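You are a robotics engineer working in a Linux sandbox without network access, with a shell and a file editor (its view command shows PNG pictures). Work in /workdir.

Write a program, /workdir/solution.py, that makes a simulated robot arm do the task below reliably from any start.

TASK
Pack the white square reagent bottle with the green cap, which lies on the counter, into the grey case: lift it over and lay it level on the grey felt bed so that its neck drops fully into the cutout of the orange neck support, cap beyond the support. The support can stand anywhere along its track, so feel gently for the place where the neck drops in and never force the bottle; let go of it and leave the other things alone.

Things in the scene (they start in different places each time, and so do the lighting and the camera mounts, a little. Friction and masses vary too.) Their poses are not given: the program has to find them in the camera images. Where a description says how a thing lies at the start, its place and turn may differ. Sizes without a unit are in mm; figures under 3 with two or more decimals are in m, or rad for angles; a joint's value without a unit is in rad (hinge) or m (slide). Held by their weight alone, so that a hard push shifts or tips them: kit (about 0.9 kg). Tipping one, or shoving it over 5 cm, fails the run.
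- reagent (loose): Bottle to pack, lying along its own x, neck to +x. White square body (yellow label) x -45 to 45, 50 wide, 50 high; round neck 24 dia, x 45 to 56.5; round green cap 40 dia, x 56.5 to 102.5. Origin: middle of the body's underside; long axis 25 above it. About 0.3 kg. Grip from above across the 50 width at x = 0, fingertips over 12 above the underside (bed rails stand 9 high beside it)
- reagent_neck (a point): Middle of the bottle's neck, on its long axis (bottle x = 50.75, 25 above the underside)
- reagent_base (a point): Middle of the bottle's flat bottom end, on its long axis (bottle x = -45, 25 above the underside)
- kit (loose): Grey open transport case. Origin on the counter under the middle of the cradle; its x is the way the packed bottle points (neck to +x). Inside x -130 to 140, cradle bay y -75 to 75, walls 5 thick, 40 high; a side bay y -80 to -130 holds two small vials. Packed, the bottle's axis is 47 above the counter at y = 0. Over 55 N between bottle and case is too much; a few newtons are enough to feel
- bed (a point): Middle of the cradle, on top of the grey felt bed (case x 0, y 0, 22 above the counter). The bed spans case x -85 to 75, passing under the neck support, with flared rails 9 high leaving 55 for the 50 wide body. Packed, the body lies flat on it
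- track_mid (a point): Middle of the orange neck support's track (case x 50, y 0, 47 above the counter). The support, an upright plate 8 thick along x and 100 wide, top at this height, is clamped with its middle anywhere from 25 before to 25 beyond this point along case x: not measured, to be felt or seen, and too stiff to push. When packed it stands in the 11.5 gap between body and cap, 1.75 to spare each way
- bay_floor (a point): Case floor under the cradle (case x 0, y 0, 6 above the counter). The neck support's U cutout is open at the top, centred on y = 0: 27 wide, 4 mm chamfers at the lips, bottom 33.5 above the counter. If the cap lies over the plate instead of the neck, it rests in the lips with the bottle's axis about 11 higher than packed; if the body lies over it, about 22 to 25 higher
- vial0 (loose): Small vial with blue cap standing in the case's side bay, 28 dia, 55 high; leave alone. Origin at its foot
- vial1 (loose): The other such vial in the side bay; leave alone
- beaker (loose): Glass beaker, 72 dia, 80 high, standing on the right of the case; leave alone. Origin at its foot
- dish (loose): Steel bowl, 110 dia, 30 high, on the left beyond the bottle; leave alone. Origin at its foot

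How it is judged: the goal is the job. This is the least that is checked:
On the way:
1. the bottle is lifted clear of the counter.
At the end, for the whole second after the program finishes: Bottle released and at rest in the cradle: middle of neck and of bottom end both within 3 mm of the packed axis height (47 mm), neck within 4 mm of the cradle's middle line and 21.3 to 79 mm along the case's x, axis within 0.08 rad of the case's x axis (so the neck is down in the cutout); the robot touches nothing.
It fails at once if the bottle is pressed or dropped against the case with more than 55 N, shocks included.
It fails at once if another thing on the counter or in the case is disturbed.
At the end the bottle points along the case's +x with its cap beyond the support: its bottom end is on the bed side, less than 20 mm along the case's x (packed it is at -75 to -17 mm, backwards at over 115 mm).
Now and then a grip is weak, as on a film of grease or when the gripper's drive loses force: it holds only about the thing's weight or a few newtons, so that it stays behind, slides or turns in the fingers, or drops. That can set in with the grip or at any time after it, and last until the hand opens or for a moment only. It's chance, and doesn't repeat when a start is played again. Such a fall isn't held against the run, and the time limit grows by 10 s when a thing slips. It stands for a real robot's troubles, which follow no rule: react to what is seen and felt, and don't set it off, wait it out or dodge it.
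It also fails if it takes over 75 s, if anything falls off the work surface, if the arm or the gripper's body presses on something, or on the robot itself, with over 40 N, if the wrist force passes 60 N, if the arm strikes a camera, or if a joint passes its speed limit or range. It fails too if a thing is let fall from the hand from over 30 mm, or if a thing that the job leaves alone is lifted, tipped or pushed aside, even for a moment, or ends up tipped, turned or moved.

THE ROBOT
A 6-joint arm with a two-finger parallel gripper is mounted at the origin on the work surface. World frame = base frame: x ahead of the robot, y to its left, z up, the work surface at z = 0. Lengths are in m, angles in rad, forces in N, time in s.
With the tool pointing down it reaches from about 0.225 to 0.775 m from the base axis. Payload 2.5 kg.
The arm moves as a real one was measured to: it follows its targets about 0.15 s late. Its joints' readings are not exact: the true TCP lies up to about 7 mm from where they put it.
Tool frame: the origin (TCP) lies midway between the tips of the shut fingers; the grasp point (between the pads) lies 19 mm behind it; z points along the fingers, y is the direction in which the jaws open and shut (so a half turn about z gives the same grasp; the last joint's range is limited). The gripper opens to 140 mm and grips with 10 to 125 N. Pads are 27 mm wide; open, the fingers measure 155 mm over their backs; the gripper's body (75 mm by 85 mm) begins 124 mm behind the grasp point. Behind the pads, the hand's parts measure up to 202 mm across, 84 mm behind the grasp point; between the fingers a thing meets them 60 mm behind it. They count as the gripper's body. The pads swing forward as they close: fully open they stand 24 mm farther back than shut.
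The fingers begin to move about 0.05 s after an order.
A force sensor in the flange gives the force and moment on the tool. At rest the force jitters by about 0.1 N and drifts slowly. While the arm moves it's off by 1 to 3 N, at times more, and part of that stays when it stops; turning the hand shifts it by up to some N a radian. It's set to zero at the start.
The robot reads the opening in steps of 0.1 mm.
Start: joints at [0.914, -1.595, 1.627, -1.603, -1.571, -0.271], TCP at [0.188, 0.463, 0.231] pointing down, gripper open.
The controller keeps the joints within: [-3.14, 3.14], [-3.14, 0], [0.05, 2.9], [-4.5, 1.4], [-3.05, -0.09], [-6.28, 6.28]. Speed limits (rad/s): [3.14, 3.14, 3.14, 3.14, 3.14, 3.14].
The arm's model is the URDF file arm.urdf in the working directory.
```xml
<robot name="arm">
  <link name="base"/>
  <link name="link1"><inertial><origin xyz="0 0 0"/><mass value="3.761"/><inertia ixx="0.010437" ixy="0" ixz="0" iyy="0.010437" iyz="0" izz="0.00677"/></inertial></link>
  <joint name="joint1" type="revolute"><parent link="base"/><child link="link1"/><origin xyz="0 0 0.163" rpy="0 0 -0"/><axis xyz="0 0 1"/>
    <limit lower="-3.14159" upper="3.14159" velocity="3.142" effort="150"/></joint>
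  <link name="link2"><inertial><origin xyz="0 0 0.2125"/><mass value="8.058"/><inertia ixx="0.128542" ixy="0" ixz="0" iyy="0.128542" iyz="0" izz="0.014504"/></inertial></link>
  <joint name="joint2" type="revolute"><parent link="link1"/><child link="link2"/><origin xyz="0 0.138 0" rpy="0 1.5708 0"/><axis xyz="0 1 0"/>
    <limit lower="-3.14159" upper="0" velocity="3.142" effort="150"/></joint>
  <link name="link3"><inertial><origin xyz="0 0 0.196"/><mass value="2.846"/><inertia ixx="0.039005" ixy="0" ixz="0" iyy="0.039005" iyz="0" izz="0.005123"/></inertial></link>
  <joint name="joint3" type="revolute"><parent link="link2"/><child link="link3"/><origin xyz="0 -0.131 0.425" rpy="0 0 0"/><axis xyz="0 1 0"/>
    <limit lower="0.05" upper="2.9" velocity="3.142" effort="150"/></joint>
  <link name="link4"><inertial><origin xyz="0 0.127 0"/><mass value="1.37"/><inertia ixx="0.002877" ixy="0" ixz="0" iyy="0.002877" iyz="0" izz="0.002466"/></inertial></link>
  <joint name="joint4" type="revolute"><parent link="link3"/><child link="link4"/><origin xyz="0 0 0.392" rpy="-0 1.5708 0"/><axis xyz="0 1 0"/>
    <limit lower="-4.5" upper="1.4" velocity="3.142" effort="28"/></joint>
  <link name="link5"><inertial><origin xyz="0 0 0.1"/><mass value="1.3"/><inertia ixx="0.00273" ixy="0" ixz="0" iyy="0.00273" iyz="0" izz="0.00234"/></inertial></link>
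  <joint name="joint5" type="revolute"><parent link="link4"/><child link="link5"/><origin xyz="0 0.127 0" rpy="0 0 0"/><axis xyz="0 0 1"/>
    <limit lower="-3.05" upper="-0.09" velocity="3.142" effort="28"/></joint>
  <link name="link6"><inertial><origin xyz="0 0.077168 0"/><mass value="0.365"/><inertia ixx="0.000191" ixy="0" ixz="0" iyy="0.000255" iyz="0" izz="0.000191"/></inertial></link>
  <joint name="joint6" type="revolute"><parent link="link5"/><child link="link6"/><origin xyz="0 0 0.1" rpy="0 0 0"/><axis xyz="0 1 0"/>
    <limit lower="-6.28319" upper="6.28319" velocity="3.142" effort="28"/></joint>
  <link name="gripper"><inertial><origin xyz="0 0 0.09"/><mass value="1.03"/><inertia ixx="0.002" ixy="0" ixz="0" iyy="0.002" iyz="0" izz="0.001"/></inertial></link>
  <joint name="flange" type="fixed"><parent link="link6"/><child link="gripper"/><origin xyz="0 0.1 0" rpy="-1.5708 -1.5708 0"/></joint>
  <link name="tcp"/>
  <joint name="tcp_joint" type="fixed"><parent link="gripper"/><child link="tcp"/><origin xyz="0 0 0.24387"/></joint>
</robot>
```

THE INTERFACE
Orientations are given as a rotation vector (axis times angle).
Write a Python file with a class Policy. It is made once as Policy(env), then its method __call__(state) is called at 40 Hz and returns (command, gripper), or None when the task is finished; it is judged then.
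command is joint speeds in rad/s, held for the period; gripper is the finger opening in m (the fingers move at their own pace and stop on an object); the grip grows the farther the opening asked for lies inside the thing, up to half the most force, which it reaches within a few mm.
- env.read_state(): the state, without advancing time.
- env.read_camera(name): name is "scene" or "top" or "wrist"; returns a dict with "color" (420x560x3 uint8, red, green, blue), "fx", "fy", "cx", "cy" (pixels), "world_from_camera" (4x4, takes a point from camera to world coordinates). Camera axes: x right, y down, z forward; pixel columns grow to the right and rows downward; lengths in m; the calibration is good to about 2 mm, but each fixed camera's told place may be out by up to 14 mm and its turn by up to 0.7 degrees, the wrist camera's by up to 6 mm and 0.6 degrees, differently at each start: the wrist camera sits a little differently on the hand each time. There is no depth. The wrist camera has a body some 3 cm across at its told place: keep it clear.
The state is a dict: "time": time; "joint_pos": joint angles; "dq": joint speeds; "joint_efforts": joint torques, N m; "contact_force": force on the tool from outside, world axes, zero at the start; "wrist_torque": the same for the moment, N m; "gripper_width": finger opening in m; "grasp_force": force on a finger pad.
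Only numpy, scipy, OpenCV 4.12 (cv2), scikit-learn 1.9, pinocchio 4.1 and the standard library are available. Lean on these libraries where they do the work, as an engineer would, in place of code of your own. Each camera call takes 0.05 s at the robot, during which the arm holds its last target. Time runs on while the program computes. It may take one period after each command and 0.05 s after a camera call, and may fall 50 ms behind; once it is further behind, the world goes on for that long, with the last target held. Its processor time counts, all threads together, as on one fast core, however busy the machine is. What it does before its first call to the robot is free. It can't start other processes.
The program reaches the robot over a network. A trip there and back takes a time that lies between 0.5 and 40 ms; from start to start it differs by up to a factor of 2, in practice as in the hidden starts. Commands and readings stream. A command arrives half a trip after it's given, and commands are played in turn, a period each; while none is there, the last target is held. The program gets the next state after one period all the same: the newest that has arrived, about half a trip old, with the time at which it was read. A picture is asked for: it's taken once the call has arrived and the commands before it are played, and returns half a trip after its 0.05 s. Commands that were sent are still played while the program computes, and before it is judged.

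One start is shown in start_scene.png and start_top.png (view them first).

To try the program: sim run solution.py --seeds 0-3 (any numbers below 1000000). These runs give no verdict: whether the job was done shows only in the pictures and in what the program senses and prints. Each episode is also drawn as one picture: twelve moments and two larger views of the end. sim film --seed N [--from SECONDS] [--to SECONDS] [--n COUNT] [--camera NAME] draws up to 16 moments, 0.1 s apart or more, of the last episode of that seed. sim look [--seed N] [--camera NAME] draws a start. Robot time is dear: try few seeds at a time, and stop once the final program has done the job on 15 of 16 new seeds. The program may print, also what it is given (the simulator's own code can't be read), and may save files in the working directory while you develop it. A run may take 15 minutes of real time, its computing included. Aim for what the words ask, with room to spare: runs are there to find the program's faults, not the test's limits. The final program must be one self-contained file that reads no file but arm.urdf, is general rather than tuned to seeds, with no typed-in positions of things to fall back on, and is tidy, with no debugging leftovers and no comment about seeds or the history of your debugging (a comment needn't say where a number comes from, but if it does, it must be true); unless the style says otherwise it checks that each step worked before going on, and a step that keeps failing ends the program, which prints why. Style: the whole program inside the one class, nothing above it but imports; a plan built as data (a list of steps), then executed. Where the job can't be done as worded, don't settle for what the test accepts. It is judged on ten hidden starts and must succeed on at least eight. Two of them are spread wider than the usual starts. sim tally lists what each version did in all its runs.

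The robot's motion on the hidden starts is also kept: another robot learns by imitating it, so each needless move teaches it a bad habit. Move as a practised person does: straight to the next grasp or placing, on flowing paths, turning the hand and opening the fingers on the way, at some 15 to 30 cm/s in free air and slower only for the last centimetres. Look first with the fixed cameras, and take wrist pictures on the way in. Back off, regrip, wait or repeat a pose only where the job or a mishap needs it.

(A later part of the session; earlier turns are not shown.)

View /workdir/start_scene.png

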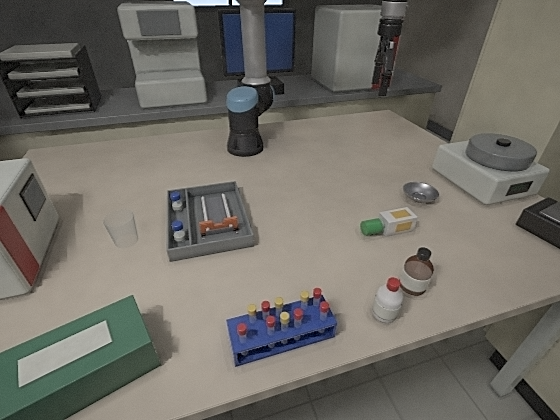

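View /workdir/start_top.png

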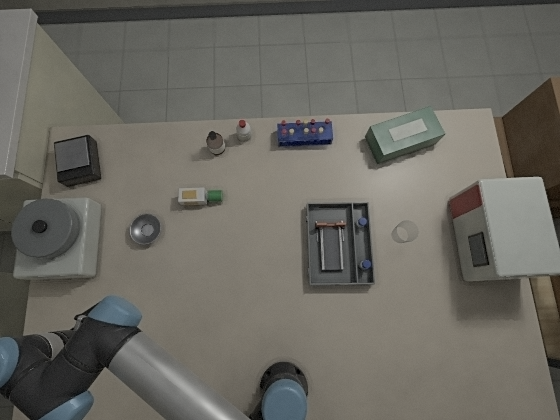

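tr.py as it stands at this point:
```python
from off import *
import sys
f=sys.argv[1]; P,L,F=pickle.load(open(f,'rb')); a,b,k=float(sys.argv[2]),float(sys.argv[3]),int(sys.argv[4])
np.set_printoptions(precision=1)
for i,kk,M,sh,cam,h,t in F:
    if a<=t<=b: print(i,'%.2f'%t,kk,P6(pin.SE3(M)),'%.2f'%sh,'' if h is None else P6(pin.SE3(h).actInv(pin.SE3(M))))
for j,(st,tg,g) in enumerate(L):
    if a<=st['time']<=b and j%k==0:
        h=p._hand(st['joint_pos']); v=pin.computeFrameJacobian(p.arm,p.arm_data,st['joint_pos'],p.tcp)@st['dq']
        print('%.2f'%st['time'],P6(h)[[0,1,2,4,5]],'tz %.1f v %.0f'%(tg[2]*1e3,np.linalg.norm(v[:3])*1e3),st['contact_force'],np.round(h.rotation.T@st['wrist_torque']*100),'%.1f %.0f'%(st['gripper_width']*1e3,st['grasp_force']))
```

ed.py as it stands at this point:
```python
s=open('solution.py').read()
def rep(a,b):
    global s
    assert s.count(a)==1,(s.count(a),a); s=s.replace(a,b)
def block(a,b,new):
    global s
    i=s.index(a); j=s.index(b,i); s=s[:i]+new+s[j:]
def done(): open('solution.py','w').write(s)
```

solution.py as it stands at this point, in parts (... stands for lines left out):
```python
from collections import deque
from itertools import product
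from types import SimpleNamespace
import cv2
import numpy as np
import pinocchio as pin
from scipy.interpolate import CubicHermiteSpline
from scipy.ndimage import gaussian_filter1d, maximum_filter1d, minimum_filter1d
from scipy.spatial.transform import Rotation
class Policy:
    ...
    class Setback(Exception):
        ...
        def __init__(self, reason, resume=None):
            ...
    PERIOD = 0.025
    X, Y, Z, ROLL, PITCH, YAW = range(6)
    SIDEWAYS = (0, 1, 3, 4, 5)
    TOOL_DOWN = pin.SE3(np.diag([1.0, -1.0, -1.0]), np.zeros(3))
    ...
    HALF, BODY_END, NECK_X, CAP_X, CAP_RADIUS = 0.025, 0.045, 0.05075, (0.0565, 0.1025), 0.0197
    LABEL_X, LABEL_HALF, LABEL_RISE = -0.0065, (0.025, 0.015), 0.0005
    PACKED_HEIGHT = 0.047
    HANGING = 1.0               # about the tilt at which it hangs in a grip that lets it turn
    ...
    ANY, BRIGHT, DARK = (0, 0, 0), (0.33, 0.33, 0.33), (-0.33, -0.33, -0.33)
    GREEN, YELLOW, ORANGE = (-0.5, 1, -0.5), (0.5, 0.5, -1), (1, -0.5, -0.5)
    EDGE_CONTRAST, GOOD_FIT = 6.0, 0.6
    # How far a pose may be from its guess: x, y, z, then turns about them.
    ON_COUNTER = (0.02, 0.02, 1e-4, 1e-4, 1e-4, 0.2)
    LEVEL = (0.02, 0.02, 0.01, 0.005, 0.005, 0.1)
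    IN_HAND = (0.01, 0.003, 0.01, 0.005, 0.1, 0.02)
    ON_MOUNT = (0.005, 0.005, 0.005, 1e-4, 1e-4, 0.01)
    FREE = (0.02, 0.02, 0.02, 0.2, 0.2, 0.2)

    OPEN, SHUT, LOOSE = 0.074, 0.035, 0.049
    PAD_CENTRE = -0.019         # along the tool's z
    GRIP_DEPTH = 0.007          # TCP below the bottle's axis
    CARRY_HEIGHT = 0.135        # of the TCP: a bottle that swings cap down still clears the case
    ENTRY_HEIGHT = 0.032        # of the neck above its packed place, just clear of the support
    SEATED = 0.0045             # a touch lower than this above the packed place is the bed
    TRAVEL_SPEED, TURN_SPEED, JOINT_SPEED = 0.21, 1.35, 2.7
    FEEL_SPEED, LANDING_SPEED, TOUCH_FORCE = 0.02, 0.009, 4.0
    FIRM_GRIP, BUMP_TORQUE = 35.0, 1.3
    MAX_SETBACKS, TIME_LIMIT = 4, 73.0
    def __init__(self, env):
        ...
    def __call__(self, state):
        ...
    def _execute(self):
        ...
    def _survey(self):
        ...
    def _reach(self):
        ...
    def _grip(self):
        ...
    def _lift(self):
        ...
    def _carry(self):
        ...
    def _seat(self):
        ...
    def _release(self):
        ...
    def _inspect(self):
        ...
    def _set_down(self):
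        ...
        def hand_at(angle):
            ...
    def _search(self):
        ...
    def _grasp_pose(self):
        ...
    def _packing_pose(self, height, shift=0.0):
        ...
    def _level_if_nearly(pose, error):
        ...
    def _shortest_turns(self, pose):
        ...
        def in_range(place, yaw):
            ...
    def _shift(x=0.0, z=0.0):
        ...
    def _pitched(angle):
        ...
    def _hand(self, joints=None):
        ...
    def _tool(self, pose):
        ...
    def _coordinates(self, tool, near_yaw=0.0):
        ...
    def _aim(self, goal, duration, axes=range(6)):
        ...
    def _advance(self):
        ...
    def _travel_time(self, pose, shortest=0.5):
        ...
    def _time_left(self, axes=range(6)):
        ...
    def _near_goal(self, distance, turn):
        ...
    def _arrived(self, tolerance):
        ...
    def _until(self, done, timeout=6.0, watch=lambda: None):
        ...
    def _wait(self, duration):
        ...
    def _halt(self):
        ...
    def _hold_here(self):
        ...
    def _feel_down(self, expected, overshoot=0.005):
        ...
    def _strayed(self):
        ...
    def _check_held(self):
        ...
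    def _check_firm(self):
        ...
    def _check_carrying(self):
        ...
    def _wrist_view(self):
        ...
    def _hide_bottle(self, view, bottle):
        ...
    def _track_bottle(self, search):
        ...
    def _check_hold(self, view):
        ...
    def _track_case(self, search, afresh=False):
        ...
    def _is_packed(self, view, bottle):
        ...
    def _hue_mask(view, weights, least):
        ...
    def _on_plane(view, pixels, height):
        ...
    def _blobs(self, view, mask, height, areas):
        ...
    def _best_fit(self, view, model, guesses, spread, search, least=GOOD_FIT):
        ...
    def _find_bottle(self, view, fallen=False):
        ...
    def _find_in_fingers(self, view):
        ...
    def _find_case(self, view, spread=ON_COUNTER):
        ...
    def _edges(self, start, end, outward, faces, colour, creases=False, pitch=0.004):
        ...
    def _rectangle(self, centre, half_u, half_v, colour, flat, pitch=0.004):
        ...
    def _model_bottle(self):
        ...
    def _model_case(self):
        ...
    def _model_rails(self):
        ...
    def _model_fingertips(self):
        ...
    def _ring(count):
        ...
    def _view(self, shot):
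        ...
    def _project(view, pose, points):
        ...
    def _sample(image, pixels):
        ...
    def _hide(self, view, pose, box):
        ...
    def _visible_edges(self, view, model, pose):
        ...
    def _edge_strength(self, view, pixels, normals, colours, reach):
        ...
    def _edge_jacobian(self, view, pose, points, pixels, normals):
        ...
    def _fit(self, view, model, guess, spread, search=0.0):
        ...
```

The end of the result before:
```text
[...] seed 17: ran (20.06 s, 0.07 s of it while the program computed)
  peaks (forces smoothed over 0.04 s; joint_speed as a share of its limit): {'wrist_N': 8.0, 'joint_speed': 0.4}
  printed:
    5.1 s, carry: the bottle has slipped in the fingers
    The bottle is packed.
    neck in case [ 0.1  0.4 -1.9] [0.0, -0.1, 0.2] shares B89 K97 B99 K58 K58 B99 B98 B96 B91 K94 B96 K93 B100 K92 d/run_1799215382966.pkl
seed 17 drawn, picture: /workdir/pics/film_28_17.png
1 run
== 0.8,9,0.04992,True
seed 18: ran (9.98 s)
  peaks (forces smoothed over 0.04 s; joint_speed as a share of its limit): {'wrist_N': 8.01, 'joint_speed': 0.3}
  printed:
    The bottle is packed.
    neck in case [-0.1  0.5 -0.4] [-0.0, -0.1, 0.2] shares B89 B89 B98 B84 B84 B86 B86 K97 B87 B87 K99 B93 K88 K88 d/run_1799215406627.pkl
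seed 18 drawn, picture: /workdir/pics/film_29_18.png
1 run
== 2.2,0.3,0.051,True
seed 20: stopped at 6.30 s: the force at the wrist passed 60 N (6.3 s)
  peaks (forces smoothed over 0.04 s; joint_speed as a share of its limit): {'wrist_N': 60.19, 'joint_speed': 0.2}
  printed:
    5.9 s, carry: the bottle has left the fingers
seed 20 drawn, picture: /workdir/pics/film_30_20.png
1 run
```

```bash
cd /workdir; sim film --seed 20 --from 5.2 --to 6.3 --n 12 --camera wrist; python tr.py $(ls d/run_* | tail -1) 5 7 1 | cut -c1-150; sim film --seed 17 --from 5 --to 11 --n 12
```

```text
picture: /workdir/pics/part_0_20.png
5 5.36 B [ 578.1 -132.4  143.5   -0.1   -0.4    7.6] 0.81 [  0.9   0.3  -8.7 179.9   0.4   0.1]
5 5.36 B [ 578.1 -132.4  143.5   -0.1   -0.4    7.7] 0.79 [  0.9   0.3  -8.7 179.9   0.4   0.1]
5 5.36 K [ 635.7 -199.1   49.     0.2    0.     0.7] 0.98 [  49.1   74.2   85.7 -179.8    0.     7. ]
5.01 [563.5 -36.5 134.8   0.   16.6] tz 135.0 v 305 [ 5.9 -0.  -2.7] [ -7.   2. -14.] 48.2 62
5.03 [564.6 -44.  134.8   0.   15.9] tz 135.0 v 303 [ 5.9 -0.6 -2.6] [ -7.   3. -11.] 48.2 62
5.06 [565.6 -51.4 134.8   0.   15.2] tz 135.0 v 300 [ 5.4 -2.  -1. ] [ -9.   1. -13.] 48.2 62
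5.08 [566.7 -58.8 134.8   0.   14.5] tz 135.0 v 296 [ 5.5 -1.2 -2.9] [-11.  -0. -12.] 48.2 62
5.11 [567.8 -66.1 134.8   0.   13.9] tz 135.0 v 293 [ 6.5 -0.4 -3.8] [-10.   1. -14.] 48.2 62
5.13 [568.8 -73.3 134.8   0.   13.2] tz 135.0 v 289 [ 6.5 -0.6 -2.9] [-10.   3. -13.] 48.2 62
5.16 [569.8 -80.4 134.8   0.   12.5] tz 135.0 v 284 [ 7.6 -0.8 -3.2] [-12.   4. -13.] 48.2 62
5.18 [570.8 -87.4 134.8   0.   11.9] tz 135.0 v 280 [ 6.1 -0.7 -2.6] [-13.   3. -12.] 48.2 62
5.21 [571.8 -94.2 134.8   0.   11.3] tz 135.0 v 274 [ 5.4 -1.7 -1.8] [-13.   4. -13.] 48.2 62
5.23 [ 572.7 -101.   134.8    0.    10.6] tz 135.0 v 269 [ 5.6 -0.6 -1.3] [-11.   4. -13.] 48.2 62
5.26 [ 573.7 -107.5  134.8    0.    10. ] tz 135.0 v 263 [ 6.1 -0.7 -1.7] [-10.   2. -13.] 48.2 62
5.28 [ 574.6 -114.   134.8    0.     9.4] tz 135.0 v 257 [ 5.9 -2.3 -2.4] [-13.   3. -13.] 48.2 62
5.31 [ 575.5 -120.2  134.8    0.     8.9] tz 135.0 v 249 [ 6.9 -3.  -1.5] [-11.   3. -14.] 48.2 62
5.33 [ 576.3 -126.3  134.7    0.     8.3] tz 135.0 v 242 [ 6.5 -3.4 -1.9] [-13.   3. -14.] 48.2 62
5.36 [ 577.2 -132.2  134.7    0.     7.7] tz 134.8 v 235 [ 5.9 -3.2 -2.3] [-15.   3. -14.] 48.2 62
5.43 [ 579.4 -148.3  134.7    0.     6.3] tz 134.4 v 182 [ 6.2 -3.2 -2.6] [-49.   6. -13.] 48.2 62
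5.46 [ 579.9 -152.4  134.7    0.     5.9] tz 133.6 v 149 [ 6.1 -3.4 -2.1] [-34.   2. -13.] 48.2 62
5.48 [ 580.4 -156.   134.6    0.     5.5] tz 132.6 v 138 [ 5.8 -2.7 -2.3] [ -8.   3. -14.] 48.2 62
5.51 [ 580.9 -159.4  134.6    0.     5.2] tz 131.3 v 139 [ 6.3 -2.1 -2.5] [ -2.   3. -15.] 48.2 62
5.53 [ 581.3 -162.9  134.4    0.     4.9] tz 129.8 v 141 [ 5.5 -1.7 -1.3] [ -5.   5. -11.] 48.2 62
5.56 [ 581.9 -166.4  134.1    0.     4.6] tz 128.1 v 141 [ 6.5 -1.5 -1.7] [ -8.   8. -13.] 48.2 64
5.58 [ 582.3 -169.8  133.7    0.     4.2] tz 126.2 v 139 [ 6.1 -1.3 -2.1] [ -9.   6. -16.] 48.2 64
5.61 [ 582.7 -173.2  133.     0.     3.9] tz 124.1 v 136 [ 6.2 -2.  -1. ] [-12.   5. -15.] 48.2 64
5.63 [ 583.1 -176.4  132.1    0.     3.6] tz 121.8 v 133 [ 6.8 -1.9  1.1] [-11.   8. -16.] 50.5 64
5.66 [ 583.5 -179.4  131.1    0.     3.3] tz 119.5 v 127 [ 6.1 -2.5  1.4] [-11.   9. -16.] 50.9 64
5.68 [ 583.8 -182.3  129.8   -0.     3. ] tz 117.0 v 122 [ 5.9 -3.1  0.6] [-39.   9. -15.] 50.9 64
5.71 [ 584.  -184.8  128.4   -0.     2.7] tz 114.4 v 117 [ 5.3 -1.9  0.5] [-11.  12. -14.] 51.1 64
5.73 [ 584.2 -187.1  126.7   -0.     2.4] tz 111.7 v 113 [ 5.9 -2.7  1.5] [-15.   9. -15.] 51.1 64
5.76 [ 584.3 -189.2  124.8   -0.     2.2] tz 109.0 v 111 [ 6.4 -2.   2. ] [-13.   9. -13.] 51.1 64
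5.78 [ 584.4 -191.   122.8   -0.     2. ] tz 106.2 v 109 [ 6.2 -2.5  2. ] [-13.   7. -15.] 51.1 64
5.81 [ 584.4 -192.6  120.6   -0.     1.8] tz 103.4 v 107 [ 6.9 -2.5  0.1] [-13.   9. -18.] 51.1 64
5.83 [ 584.4 -194.   118.3   -0.     1.6] tz 100.7 v 108 [ 6.9 -2.8  0.5] [-11.   9. -15.] 51.1 64
5.86 [ 584.4 -195.2  115.9   -0.     1.5] tz 97.9 v 108 [ 7.2 -1.6  1. ] [-12.   9. -14.] 51.1 64
5.88 [ 584.4 -196.2  113.4   -0.     1.3] tz 95.2 v 108 [ 6.8 -2.2  0.6] [-10.   9. -15.] 51.1 64
5.91 [ 584.4 -197.   110.8   -0.     1.2] tz 92.5 v 109 [ 7.3 -2.5  0.6] [-12.   8. -16.] 47.0 64
5.93 [ 584.3 -197.7  108.2   -0.     1.1] tz 90.0 v 109 [ 7.1 -2.7  0.1] [-10.   9. -16.] 41.1 0
5.96 [ 584.3 -198.2  105.5   -0.     1. ] tz 87.7 v 108 [ 6.3 -2.9  0.6] [-11.   8. -14.] 36.3 0
5.98 [ 584.2 -198.6  102.8   -0.     1. ] tz 85.7 v 108 [ 6.1 -2.8  1.2] [-10.   6. -17.] 35.2 0
6.01 [ 584.2 -198.8  100.1    0.     0.9] tz 84.0 v 107 [ 6.2 -2.4  0.5] [ -8.   9. -15.] 35.0 0
6.03 [ 584.2 -199.    97.5    0.     0.9] tz 82.5 v 104 [ 5.9 -2.8  0.1] [ -7.   8. -14.] 35.0 0
6.06 [ 584.1 -199.2   95.     0.     0.9] tz 81.3 v 100 [ 6.6 -2.6  0. ] [ -6.   9. -16.] 35.0 0
6.08 [ 584.1 -199.3   92.6    0.     0.8] tz 80.4 v 93 [ 6.6 -2.   0.3] [ -8.  10. -17.] 35.0 0
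6.11 [ 584.1 -199.4   90.3    0.     0.8] tz 79.7 v 86 [ 6.9 -1.5 -0.2] [ -7.   8. -16.] 35.0 0
6.13 [ 584.  -199.4   88.3    0.     0.8] tz 79.3 v 78 [ 6.9 -2.4  0.6] [ -6.   8. -17.] 35.0 0
6.16 [ 584.  -199.4   86.5    0.     0.8] tz 79.2 v 46 [ 3.2  2.6 19.7] [ 117. -102.   -9.] 35.0 11
6.18 [ 584.2 -199.6   85.6   -0.     0.8] tz 79.2 v 18 [-7.2  6.2 42.1] [ 213. -463.   12.] 35.0 20
6.21 [ 584.4 -199.8   85.3   -0.1    0.8] tz 79.2 v 17 [-10.7   8.1  51. ] [ 264. -567.   15.] 35.0 24
6.23 [ 584.7 -200.    85.1   -0.2    0.8] tz 79.2 v 19 [-8.5  8.  53.9] [ 241. -501.   14.] 35.0 26
6.26 [ 585.1 -200.2   85.    -0.2    0.8] tz 79.2 v 12 [-10.1   8.9  58.3] [ 256. -543.   20.] 35.0 28
6.28 [ 585.3 -200.3   84.9   -0.3    0.8] tz 79.2 v 8 [-11.6   9.9  61.6] [ 273. -578.   20.] 35.0 29
picture: /workdir/pics/part_1_17.png
```

View /workdir/pics/part_0_20.png

View /workdir/pics/part_1_17.png

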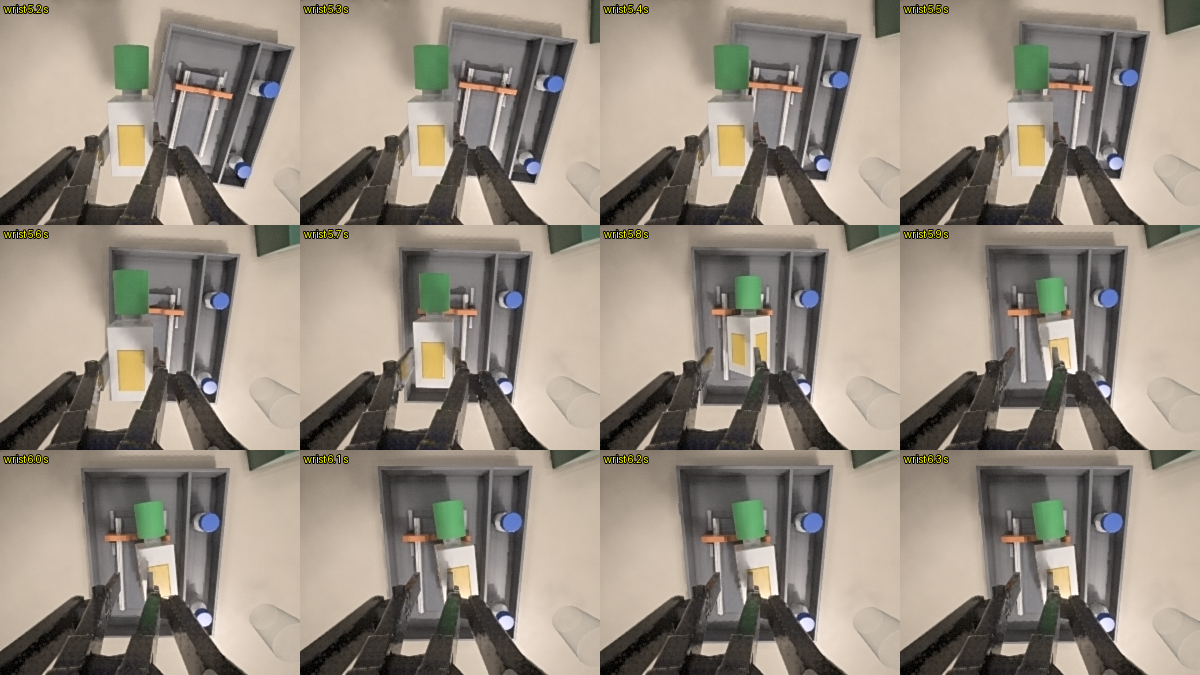

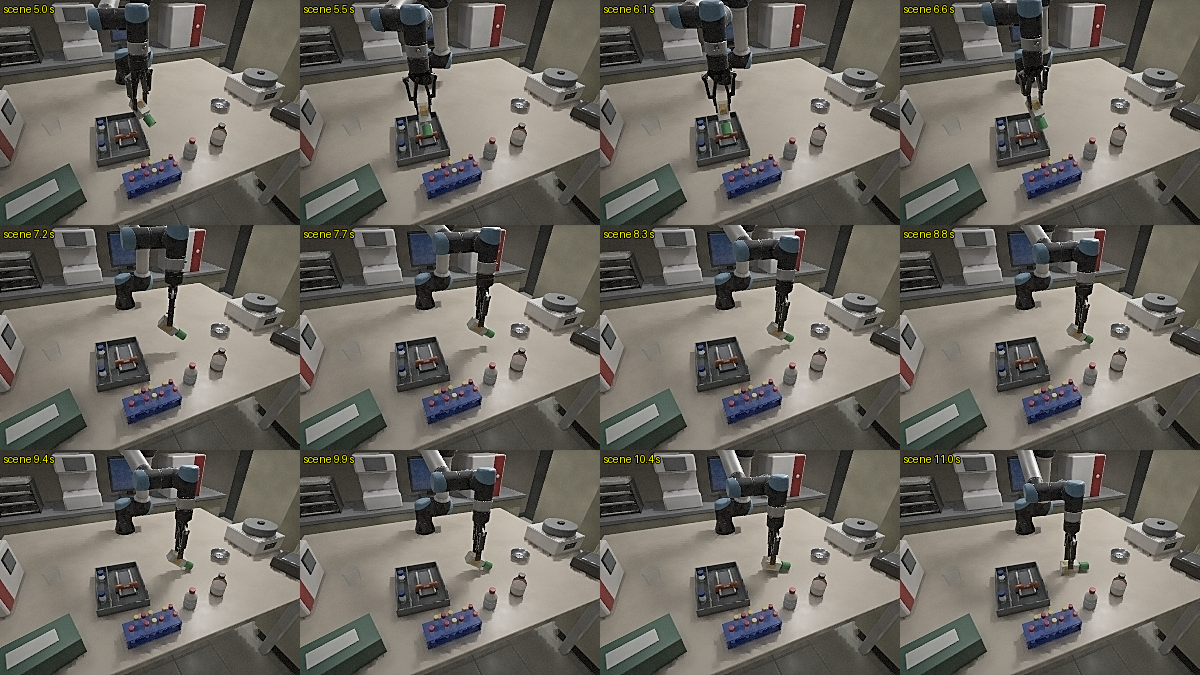

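```bash
cd /workdir; python - <<'E'
from ed import *
block("    def _halt","    def _hold_here",'''    def _halt(self):
        """Brakes gently, except for a descent, which ends at once: the bottle may lie below."""
        if self.velocity[self.Z] < 0:
            self.target[self.Z], self.velocity[self.Z] = self._hand().translation[2], 0.0
        self._aim(self.target + self.velocity * 0.1, 0.2 if self.velocity.any() else 0.0)
        yield from self._until(lambda: self._arrived(0.003))

''')
done()
E
. inj.sh; inj 20 2.2,0.1,0.051,True; inj 21 3.0,0.1,0.051,True;  inj 22 1.7,0.1,0.051,True
```

```text
== 2.2,0.1,0.051,True
seed 20: ran (17.37 s)
  peaks (forces smoothed over 0.04 s; joint_speed as a share of its limit): {'wrist_N': 8.25, 'joint_speed': 0.2}
  printed:
    5.7 s, carry: the bottle has bumped into something
    The bottle is packed.
    neck in case [-0.4  0.7 -2.3] [-0.0, -0.1, -0.1] shares B39 B93 K100 B83 B82 B77 B76 B81 B81 K98 B96 K95 B98 K98 d/run_1799215452466.pkl
seed 20 drawn, picture: /workdir/pics/film_31_20.png
1 run
== 3.0,0.1,0.051,True
seed 21: ran (9.04 s, 0.17 s of it while the program computed)
  peaks (forces smoothed over 0.04 s; joint_speed as a share of its limit): {'wrist_N': 37.41, 'joint_speed': 0.47}
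  printed:
    6.5 s, seat: the bottle has slipped in the fingers
    6.6 s, set down: the bottle has slid into its place
    The bottle is packed.
    neck in case [-1.  -0.4 -2.4] [0.0, -0.1, -0.3] shares B28 B36 B35 B55 B66 B31 B35 B43 B48 K72 K72 B97 K80 K79 d/run_1799215475172.pkl
seed 21 drawn, picture: /workdir/pics/film_32_21.png
1 run
== 1.7,0.1,0.051,True
seed 22: ran (16.85 s)
  peaks (forces smoothed over 0.04 s; joint_speed as a share of its limit): {'wrist_N': 9.8, 'joint_speed': 0.48}
  printed:
    4.8 s, carry: the bottle has left the fingers
    The bottle is packed.
    neck in case [ 0.1  0.4 -2.6] [0.0, -0.2, 0.2] shares B0 B96 K97 B92 B95 B93 B95 K100 B97 K79 K79 B91 K74 K75 d/run_1799215487434.pkl
seed 22 drawn, picture: /workdir/pics/film_33_22.png
1 run
```

```bash
cd /workdir; sim film --seed 20 --from 5.5 --to 14 --n 16 --camera wrist; sim film --seed 22 --from 4.6 --to 13 --n 16 --camera wrist;  python tr.py d/run_1799215475172.pkl 6 8 1 | grep tz| cut -c1-150
```

View /workdir/pics/film_32_21.png

```text
picture: /workdir/pics/part_2_20.png
picture: /workdir/pics/part_3_22.png
6.01 [485.9 -75.1  91.9   0.1 -16.7] tz 78.6 v 92 [-0.1 -2.3 -3.4] [ 4. -3. -5.] 48.2 62
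6.09 [485.7 -75.1  85.1   0.1 -16.7] tz 77.4 v 64 [-0.5 -1.5 -3.7] [ 4. -6. -4.] 48.2 62
6.12 [485.7 -75.1  83.7   0.1 -16.7] tz 76.4 v 52 [-0.5 -1.7 -3.4] [ 7. -8. -5.] 48.2 62
6.14 [485.7 -75.1  82.4   0.1 -16.7] tz 75.7 v 46 [-0.5 -2.  -2.8] [ 7. -7. -7.] 48.2 62
6.17 [485.7 -75.2  81.3   0.1 -16.7] tz 75.2 v 44 [-0.7 -1.4 -2.8] [ 5. -3. -5.] 48.2 62
6.19 [485.8 -75.2  80.2   0.1 -16.7] tz 74.7 v 43 [-0.6 -1.5 -3.3] [ 6. -3. -6.] 48.2 62
6.22 [485.8 -75.2  79.2   0.1 -16.7] tz 74.2 v 41 [-0.5 -1.9 -3.2] [ 6. -1. -5.] 48.2 62
6.24 [485.7 -75.3  78.2   0.1 -16.7] tz 73.7 v 38 [-1.1 -2.4 -2.9] [ 7. -6. -9.] 48.2 62
6.27 [485.7 -75.4  77.4   0.1 -16.6] tz 73.2 v 34 [-0.5 -2.1 -2.9] [ 6. -3. -5.] 48.2 62
6.29 [485.7 -75.5  76.6   0.1 -16.6] tz 72.7 v 31 [-0.6 -2.3 -3.4] [ 4. -3. -5.] 48.2 62
6.32 [485.6 -75.6  75.9   0.1 -16.6] tz 72.2 v 28 [-0.7 -2.5 -3.3] [ 3. -3. -6.] 48.2 62
6.34 [485.6 -75.7  75.2   0.1 -16.6] tz 71.7 v 26 [-0.5 -2.3 -3. ] [ 5. -5. -5.] 48.2 62
6.37 [485.6 -75.8  74.6   0.1 -16.5] tz 71.2 v 23 [ 0.1 -2.1 -3.4] [ 3. -5. -4.] 48.2 64
6.39 [485.5 -75.8  74.    0.1 -16.5] tz 70.7 v 23 [-0.3 -1.8 -3.4] [ 4. -5. -5.] 48.2 64
6.42 [485.5 -75.9  73.5   0.1 -16.5] tz 70.2 v 22 [-0.3 -1.9 -3.4] [ 4. -6. -6.] 48.2 64
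6.44 [485.5 -75.9  72.9   0.1 -16.5] tz 69.7 v 18 [-0.5 -1.8 -0.5] [ 5. -3. -4.] 50.3 64
6.47 [485.6 -76.   72.5   0.  -16.5] tz 69.2 v 18 [-0.2 -2.4  0.7] [ 5.  2. -8.] 50.9 64
6.49 [485.7 -76.1  72.1   0.  -16.5] tz 68.7 v 18 [-0.2 -2.5  0.4] [ 0.  4. -6.] 50.9 64
6.52 [485.7 -76.1  71.6   0.  -16.5] tz 68.2 v 19 [ 0.1 -2.2  0.5] [ 4.  1. -5.] 51.1 64
6.54 [485.6 -76.2  71.1   0.  -16.5] tz 71.1 v 12 [ 4.6  0.7 11.6] [134.  43. -11.] 47.6 64
6.62 [486.4 -76.4  71.   -0.1 -16.5] tz 71.1 v 7 [-11.3   3.3  38.9] [  46. -439.   -3.] 45.8 64
6.64 [486.5 -76.5  71.   -0.2 -16.5] tz 71.1 v 3 [-11.9   3.2  39.5] [  46. -444.   -1.] 45.8 64
6.89 [486.2 -76.4  71.5  -0.1 -16.5] tz 71.1 v 1 [ 1.6 -2.2  3.8] [ 7. 59. -9.] 45.6 62
6.92 [486.2 -76.4  71.5  -0.1 -16.5] tz 71.1 v 2 [ 1.4 -2.   3.6] [ 5. 56. -9.] 45.6 62
6.94 [486.1 -76.4  71.5  -0.1 -16.5] tz 71.1 v 1 [ 1.6 -2.2  3.7] [  5.  58. -10.] 45.6 62
6.97 [486.1 -76.4  71.5  -0.1 -16.5] tz 71.1 v 1 [ 1.5 -2.3  3.6] [ 4. 56. -7.] 45.6 62
6.99 [485.9 -76.3  71.3  -0.  -16.5] tz 71.1 v 18 [-0.3 -1.6 -3.2] [ 7. -6. -5.] 49.6 6
7.02 [485.7 -76.2  71.1   0.  -16.5] tz 71.1 v 4 [-0.2 -1.7  0.4] [ 6. -4. -5.] 55.5 0
7.04 [485.6 -76.2  71.1   0.  -16.5] tz 71.4 v 1 [-0.3 -2.1  0.5] [ 4. -0. -5.] 61.6 0
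7.07 [485.6 -76.2  71.1   0.  -16.5] tz 72.3 v 0 [-0.2 -2.5  0.5] [ 3. -1. -6.] 67.8 0
7.09 [485.6 -76.2  71.1   0.  -16.5] tz 73.7 v 1 [-0.3 -2.2  0.3] [ 4. -1. -3.] 72.7 0
7.12 [485.6 -76.2  71.1   0.  -16.5] tz 75.6 v 3 [-0.  -2.3  0.1] [ 5. -2. -5.] 73.8 0
7.14 [485.6 -76.2  71.3   0.  -16.5] tz 77.9 v 8 [ 0.3 -1.9 -0.6] [ 5. -0. -3.] 74.0 0
7.17 [485.5 -76.2  71.6   0.  -16.5] tz 80.6 v 18 [ 0.3 -1.7 -0.4] [ 3.  1. -4.] 74.0 0
7.19 [485.5 -76.2  72.2   0.  -16.5] tz 83.6 v 29 [ 0.6 -2.  -0.4] [ 2. -1. -3.] 74.0 0
7.22 [485.5 -76.1  73.1   0.  -16.5] tz 86.9 v 42 [-0.3 -1.3 -0.5] [ 4.  0. -4.] 74.0 0
7.24 [485.4 -76.1  74.3   0.1 -16.5] tz 90.5 v 57 [ 0.2 -1.5 -1.6] [ 4.  3. -7.] 74.0 0
7.27 [485.4 -76.1  75.9   0.1 -16.5] tz 94.2 v 72 [ 0.6 -2.5 -2.2] [ 1.  2. -6.] 74.0 0
7.29 [485.4 -76.1  77.9   0.1 -16.5] tz 98.1 v 86 [ 1.2 -2.9 -2.3] [ 4.  2. -4.] 74.0 0
7.32 [485.5 -76.1  80.2   0.1 -16.5] tz 102.1 v 99 [ 1.  -2.4 -1.8] [ 2.  2. -6.] 74.0 0
7.34 [485.5 -76.2  82.8   0.1 -16.5] tz 106.1 v 111 [ 0.5 -2.6 -0.9] [ 2.  1. -3.] 74.0 0
7.37 [485.5 -76.2  85.8   0.1 -16.5] tz 110.1 v 122 [ 0.3 -3.  -0.5] [ 3.  0. -4.] 74.0 0
7.39 [485.6 -76.2  88.9   0.1 -16.5] tz 114.1 v 131 [ 1.1 -2.9 -0.8] [ 1.  4. -4.] 74.0 0
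7.42 [485.6 -76.2  92.3   0.1 -16.5] tz 118.0 v 139 [ 0.3 -2.4 -0.4] [ 2.  1. -4.] 74.0 0
7.44 [485.6 -76.2  95.8   0.  -16.5] tz 121.7 v 145 [ 0.3 -2.7 -0.8] [ 3.  4. -4.] 74.0 0
7.47 [485.7 -76.2  99.5   0.  -16.5] tz 125.3 v 149 [ 0.6 -1.9 -0.8] [ 2.  2. -5.] 74.0 0
7.49 [485.7 -76.3 103.3   0.  -16.5] tz 128.6 v 151 [ 0.1 -2.4 -0.4] [ 2.  2. -6.] 74.0 0
7.52 [485.8 -76.3 107.1   0.  -16.5] tz 131.6 v 152 [ 0.2 -2.2 -0. ] [ 5.  3. -6.] 74.0 0
7.54 [485.8 -76.3 110.9   0.  -16.5] tz 134.3 v 150 [ 0.2 -2.3 -0.4] [ 2.  4. -5.] 74.0 0
7.57 [485.8 -76.3 114.6   0.  -16.5] tz 136.6 v 147 [ 0.2 -1.8  0.6] [ 4.  3. -6.] 74.0 0
7.59 [485.9 -76.3 118.2   0.  -16.5] tz 138.5 v 143 [-0.4 -2.4  0.1] [ 1.  3. -5.] 74.0 0
7.62 [485.9 -76.3 121.7   0.  -16.5] tz 139.9 v 136 [-0.9 -1.9  0.8] [ 5.  1. -6.] 74.0 0
7.64 [485.9 -76.3 124.9  -0.  -16.5] tz 140.8 v 126 [ 0.1 -1.7  0.6] [ 2.  3. -6.] 74.0 0
7.67 [485.9 -76.3 128.   -0.  -16.5] tz 141.1 v 116 [ 0.8 -1.7  0.5] [ 2.  3. -4.] 74.0 0
7.69 [485.9 -76.3 130.7  -0.  -16.5] tz 141.1 v 103 [ 0.1 -2.1  1. ] [ 2.  1. -4.] 74.0 0
```

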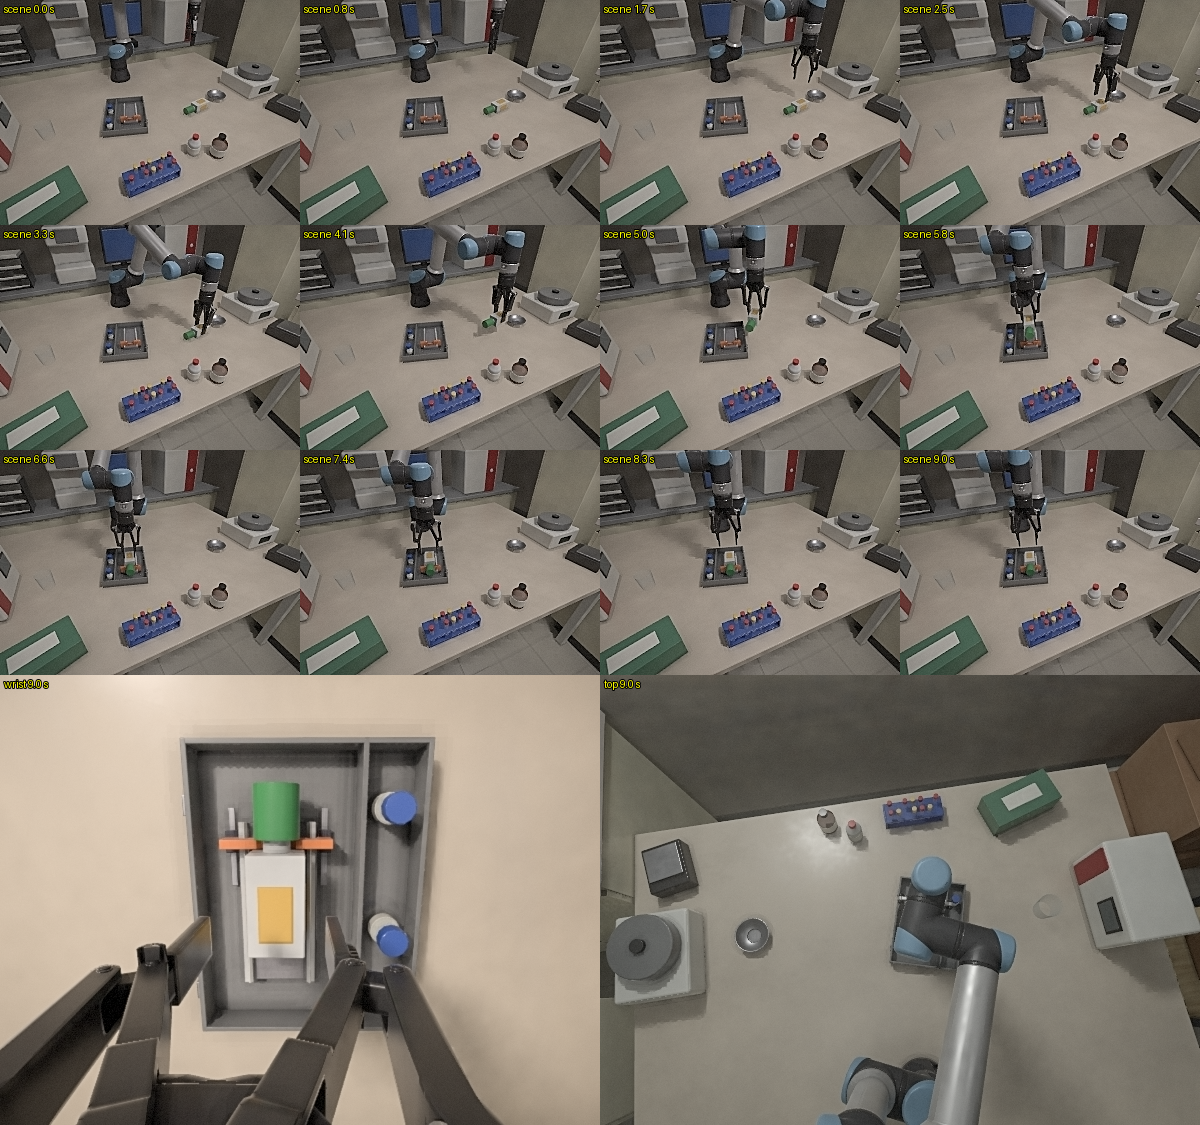

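View /workdir/pics/part_2_20.png

View /workdir/pics/part_3_22.png

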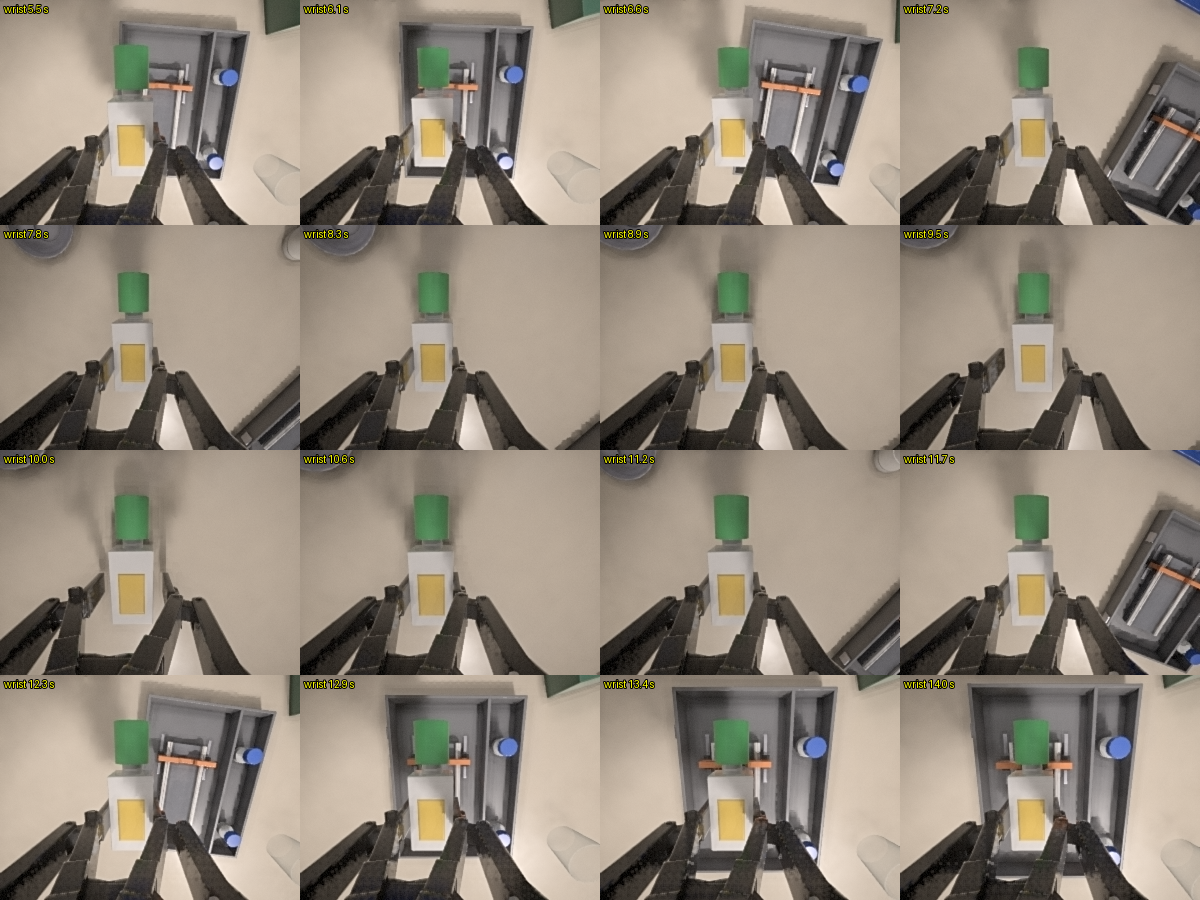

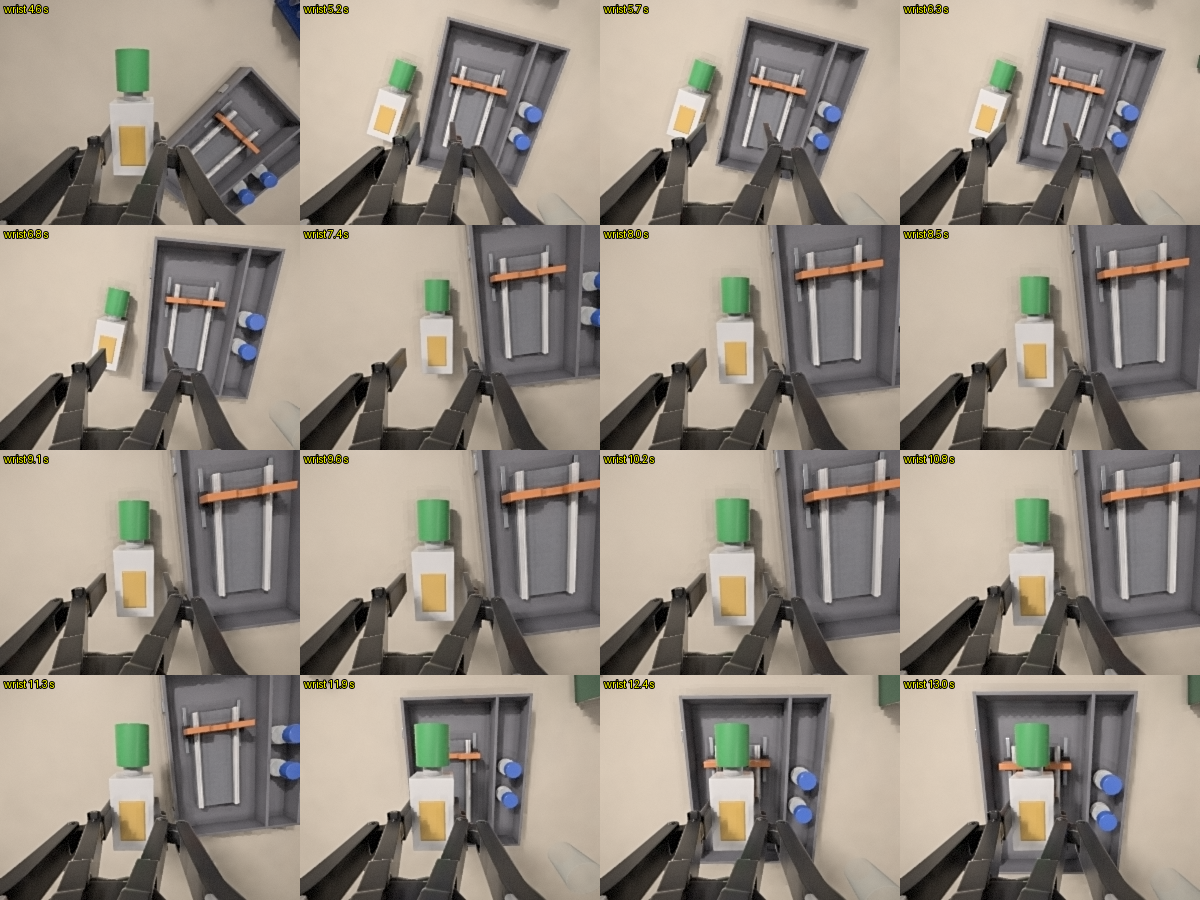

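```bash
cd /workdir; sed -i 's/OPEN, SHUT, LOOSE = 0.074, 0.035/OPEN, SHUT, LOOSE = 0.074, 0.04/' solution.py; . inj.sh; inj 20 2.2,0.2,0.051,True; inj 21 1.9,0.2,0.051,True;  inj 22 2.0,0.2,0.051,True
```

```text
== 2.2,0.2,0.051,True
seed 20: ran (16.69 s)
  peaks (forces smoothed over 0.04 s; joint_speed as a share of its limit): {'wrist_N': 8.25, 'joint_speed': 0.21}
  printed:
    5.9 s, carry: the bottle has left the fingers
    The bottle is packed.
    neck in case [-0.7  0.7 -2.5] [0.0, -0.1, 0.1] shares K98 B0 B0 B94 K99 B100 B100 B95 B94 K100 B97 K93 B99 K98 d/run_1799215527790.pkl
seed 20 drawn, picture: /workdir/pics/film_34_20.png
1 run
== 1.9,0.2,0.051,True
seed 21: ran (16.5 s)
  peaks (forces smoothed over 0.04 s; joint_speed as a share of its limit): {'wrist_N': 6.9, 'joint_speed': 0.47}
  printed:
    5.6 s, carry: the bottle has left the fingers
    The bottle is packed.
    neck in case [-0.7 -0.1 -3.5] [-0.0, -0.0, 0.1] shares B98 K79 K78 B99 B99 B96 B93 K81 K77 B96 K92 B97 K79 K79 d/run_1799215544258.pkl
seed 21 drawn, picture: /workdir/pics/film_35_21.png
1 run
== 2.0,0.2,0.051,True
seed 22: ran (16.95 s)
  peaks (forces smoothed over 0.04 s; joint_speed as a share of its limit): {'wrist_N': 9.8, 'joint_speed': 0.48}
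  printed:
    5.2 s, carry: the bottle has left the fingers
    The bottle is packed.
    neck in case [-1.   0.4 -3. ] [0.1, -0.3, 0.1] shares K85 K85 B99 B96 B94 B96 K93 B98 K83 K83 B90 B90 K78 K77 d/run_1799215559403.pkl
seed 22 drawn, picture: /workdir/pics/film_36_22.png
1 run
```

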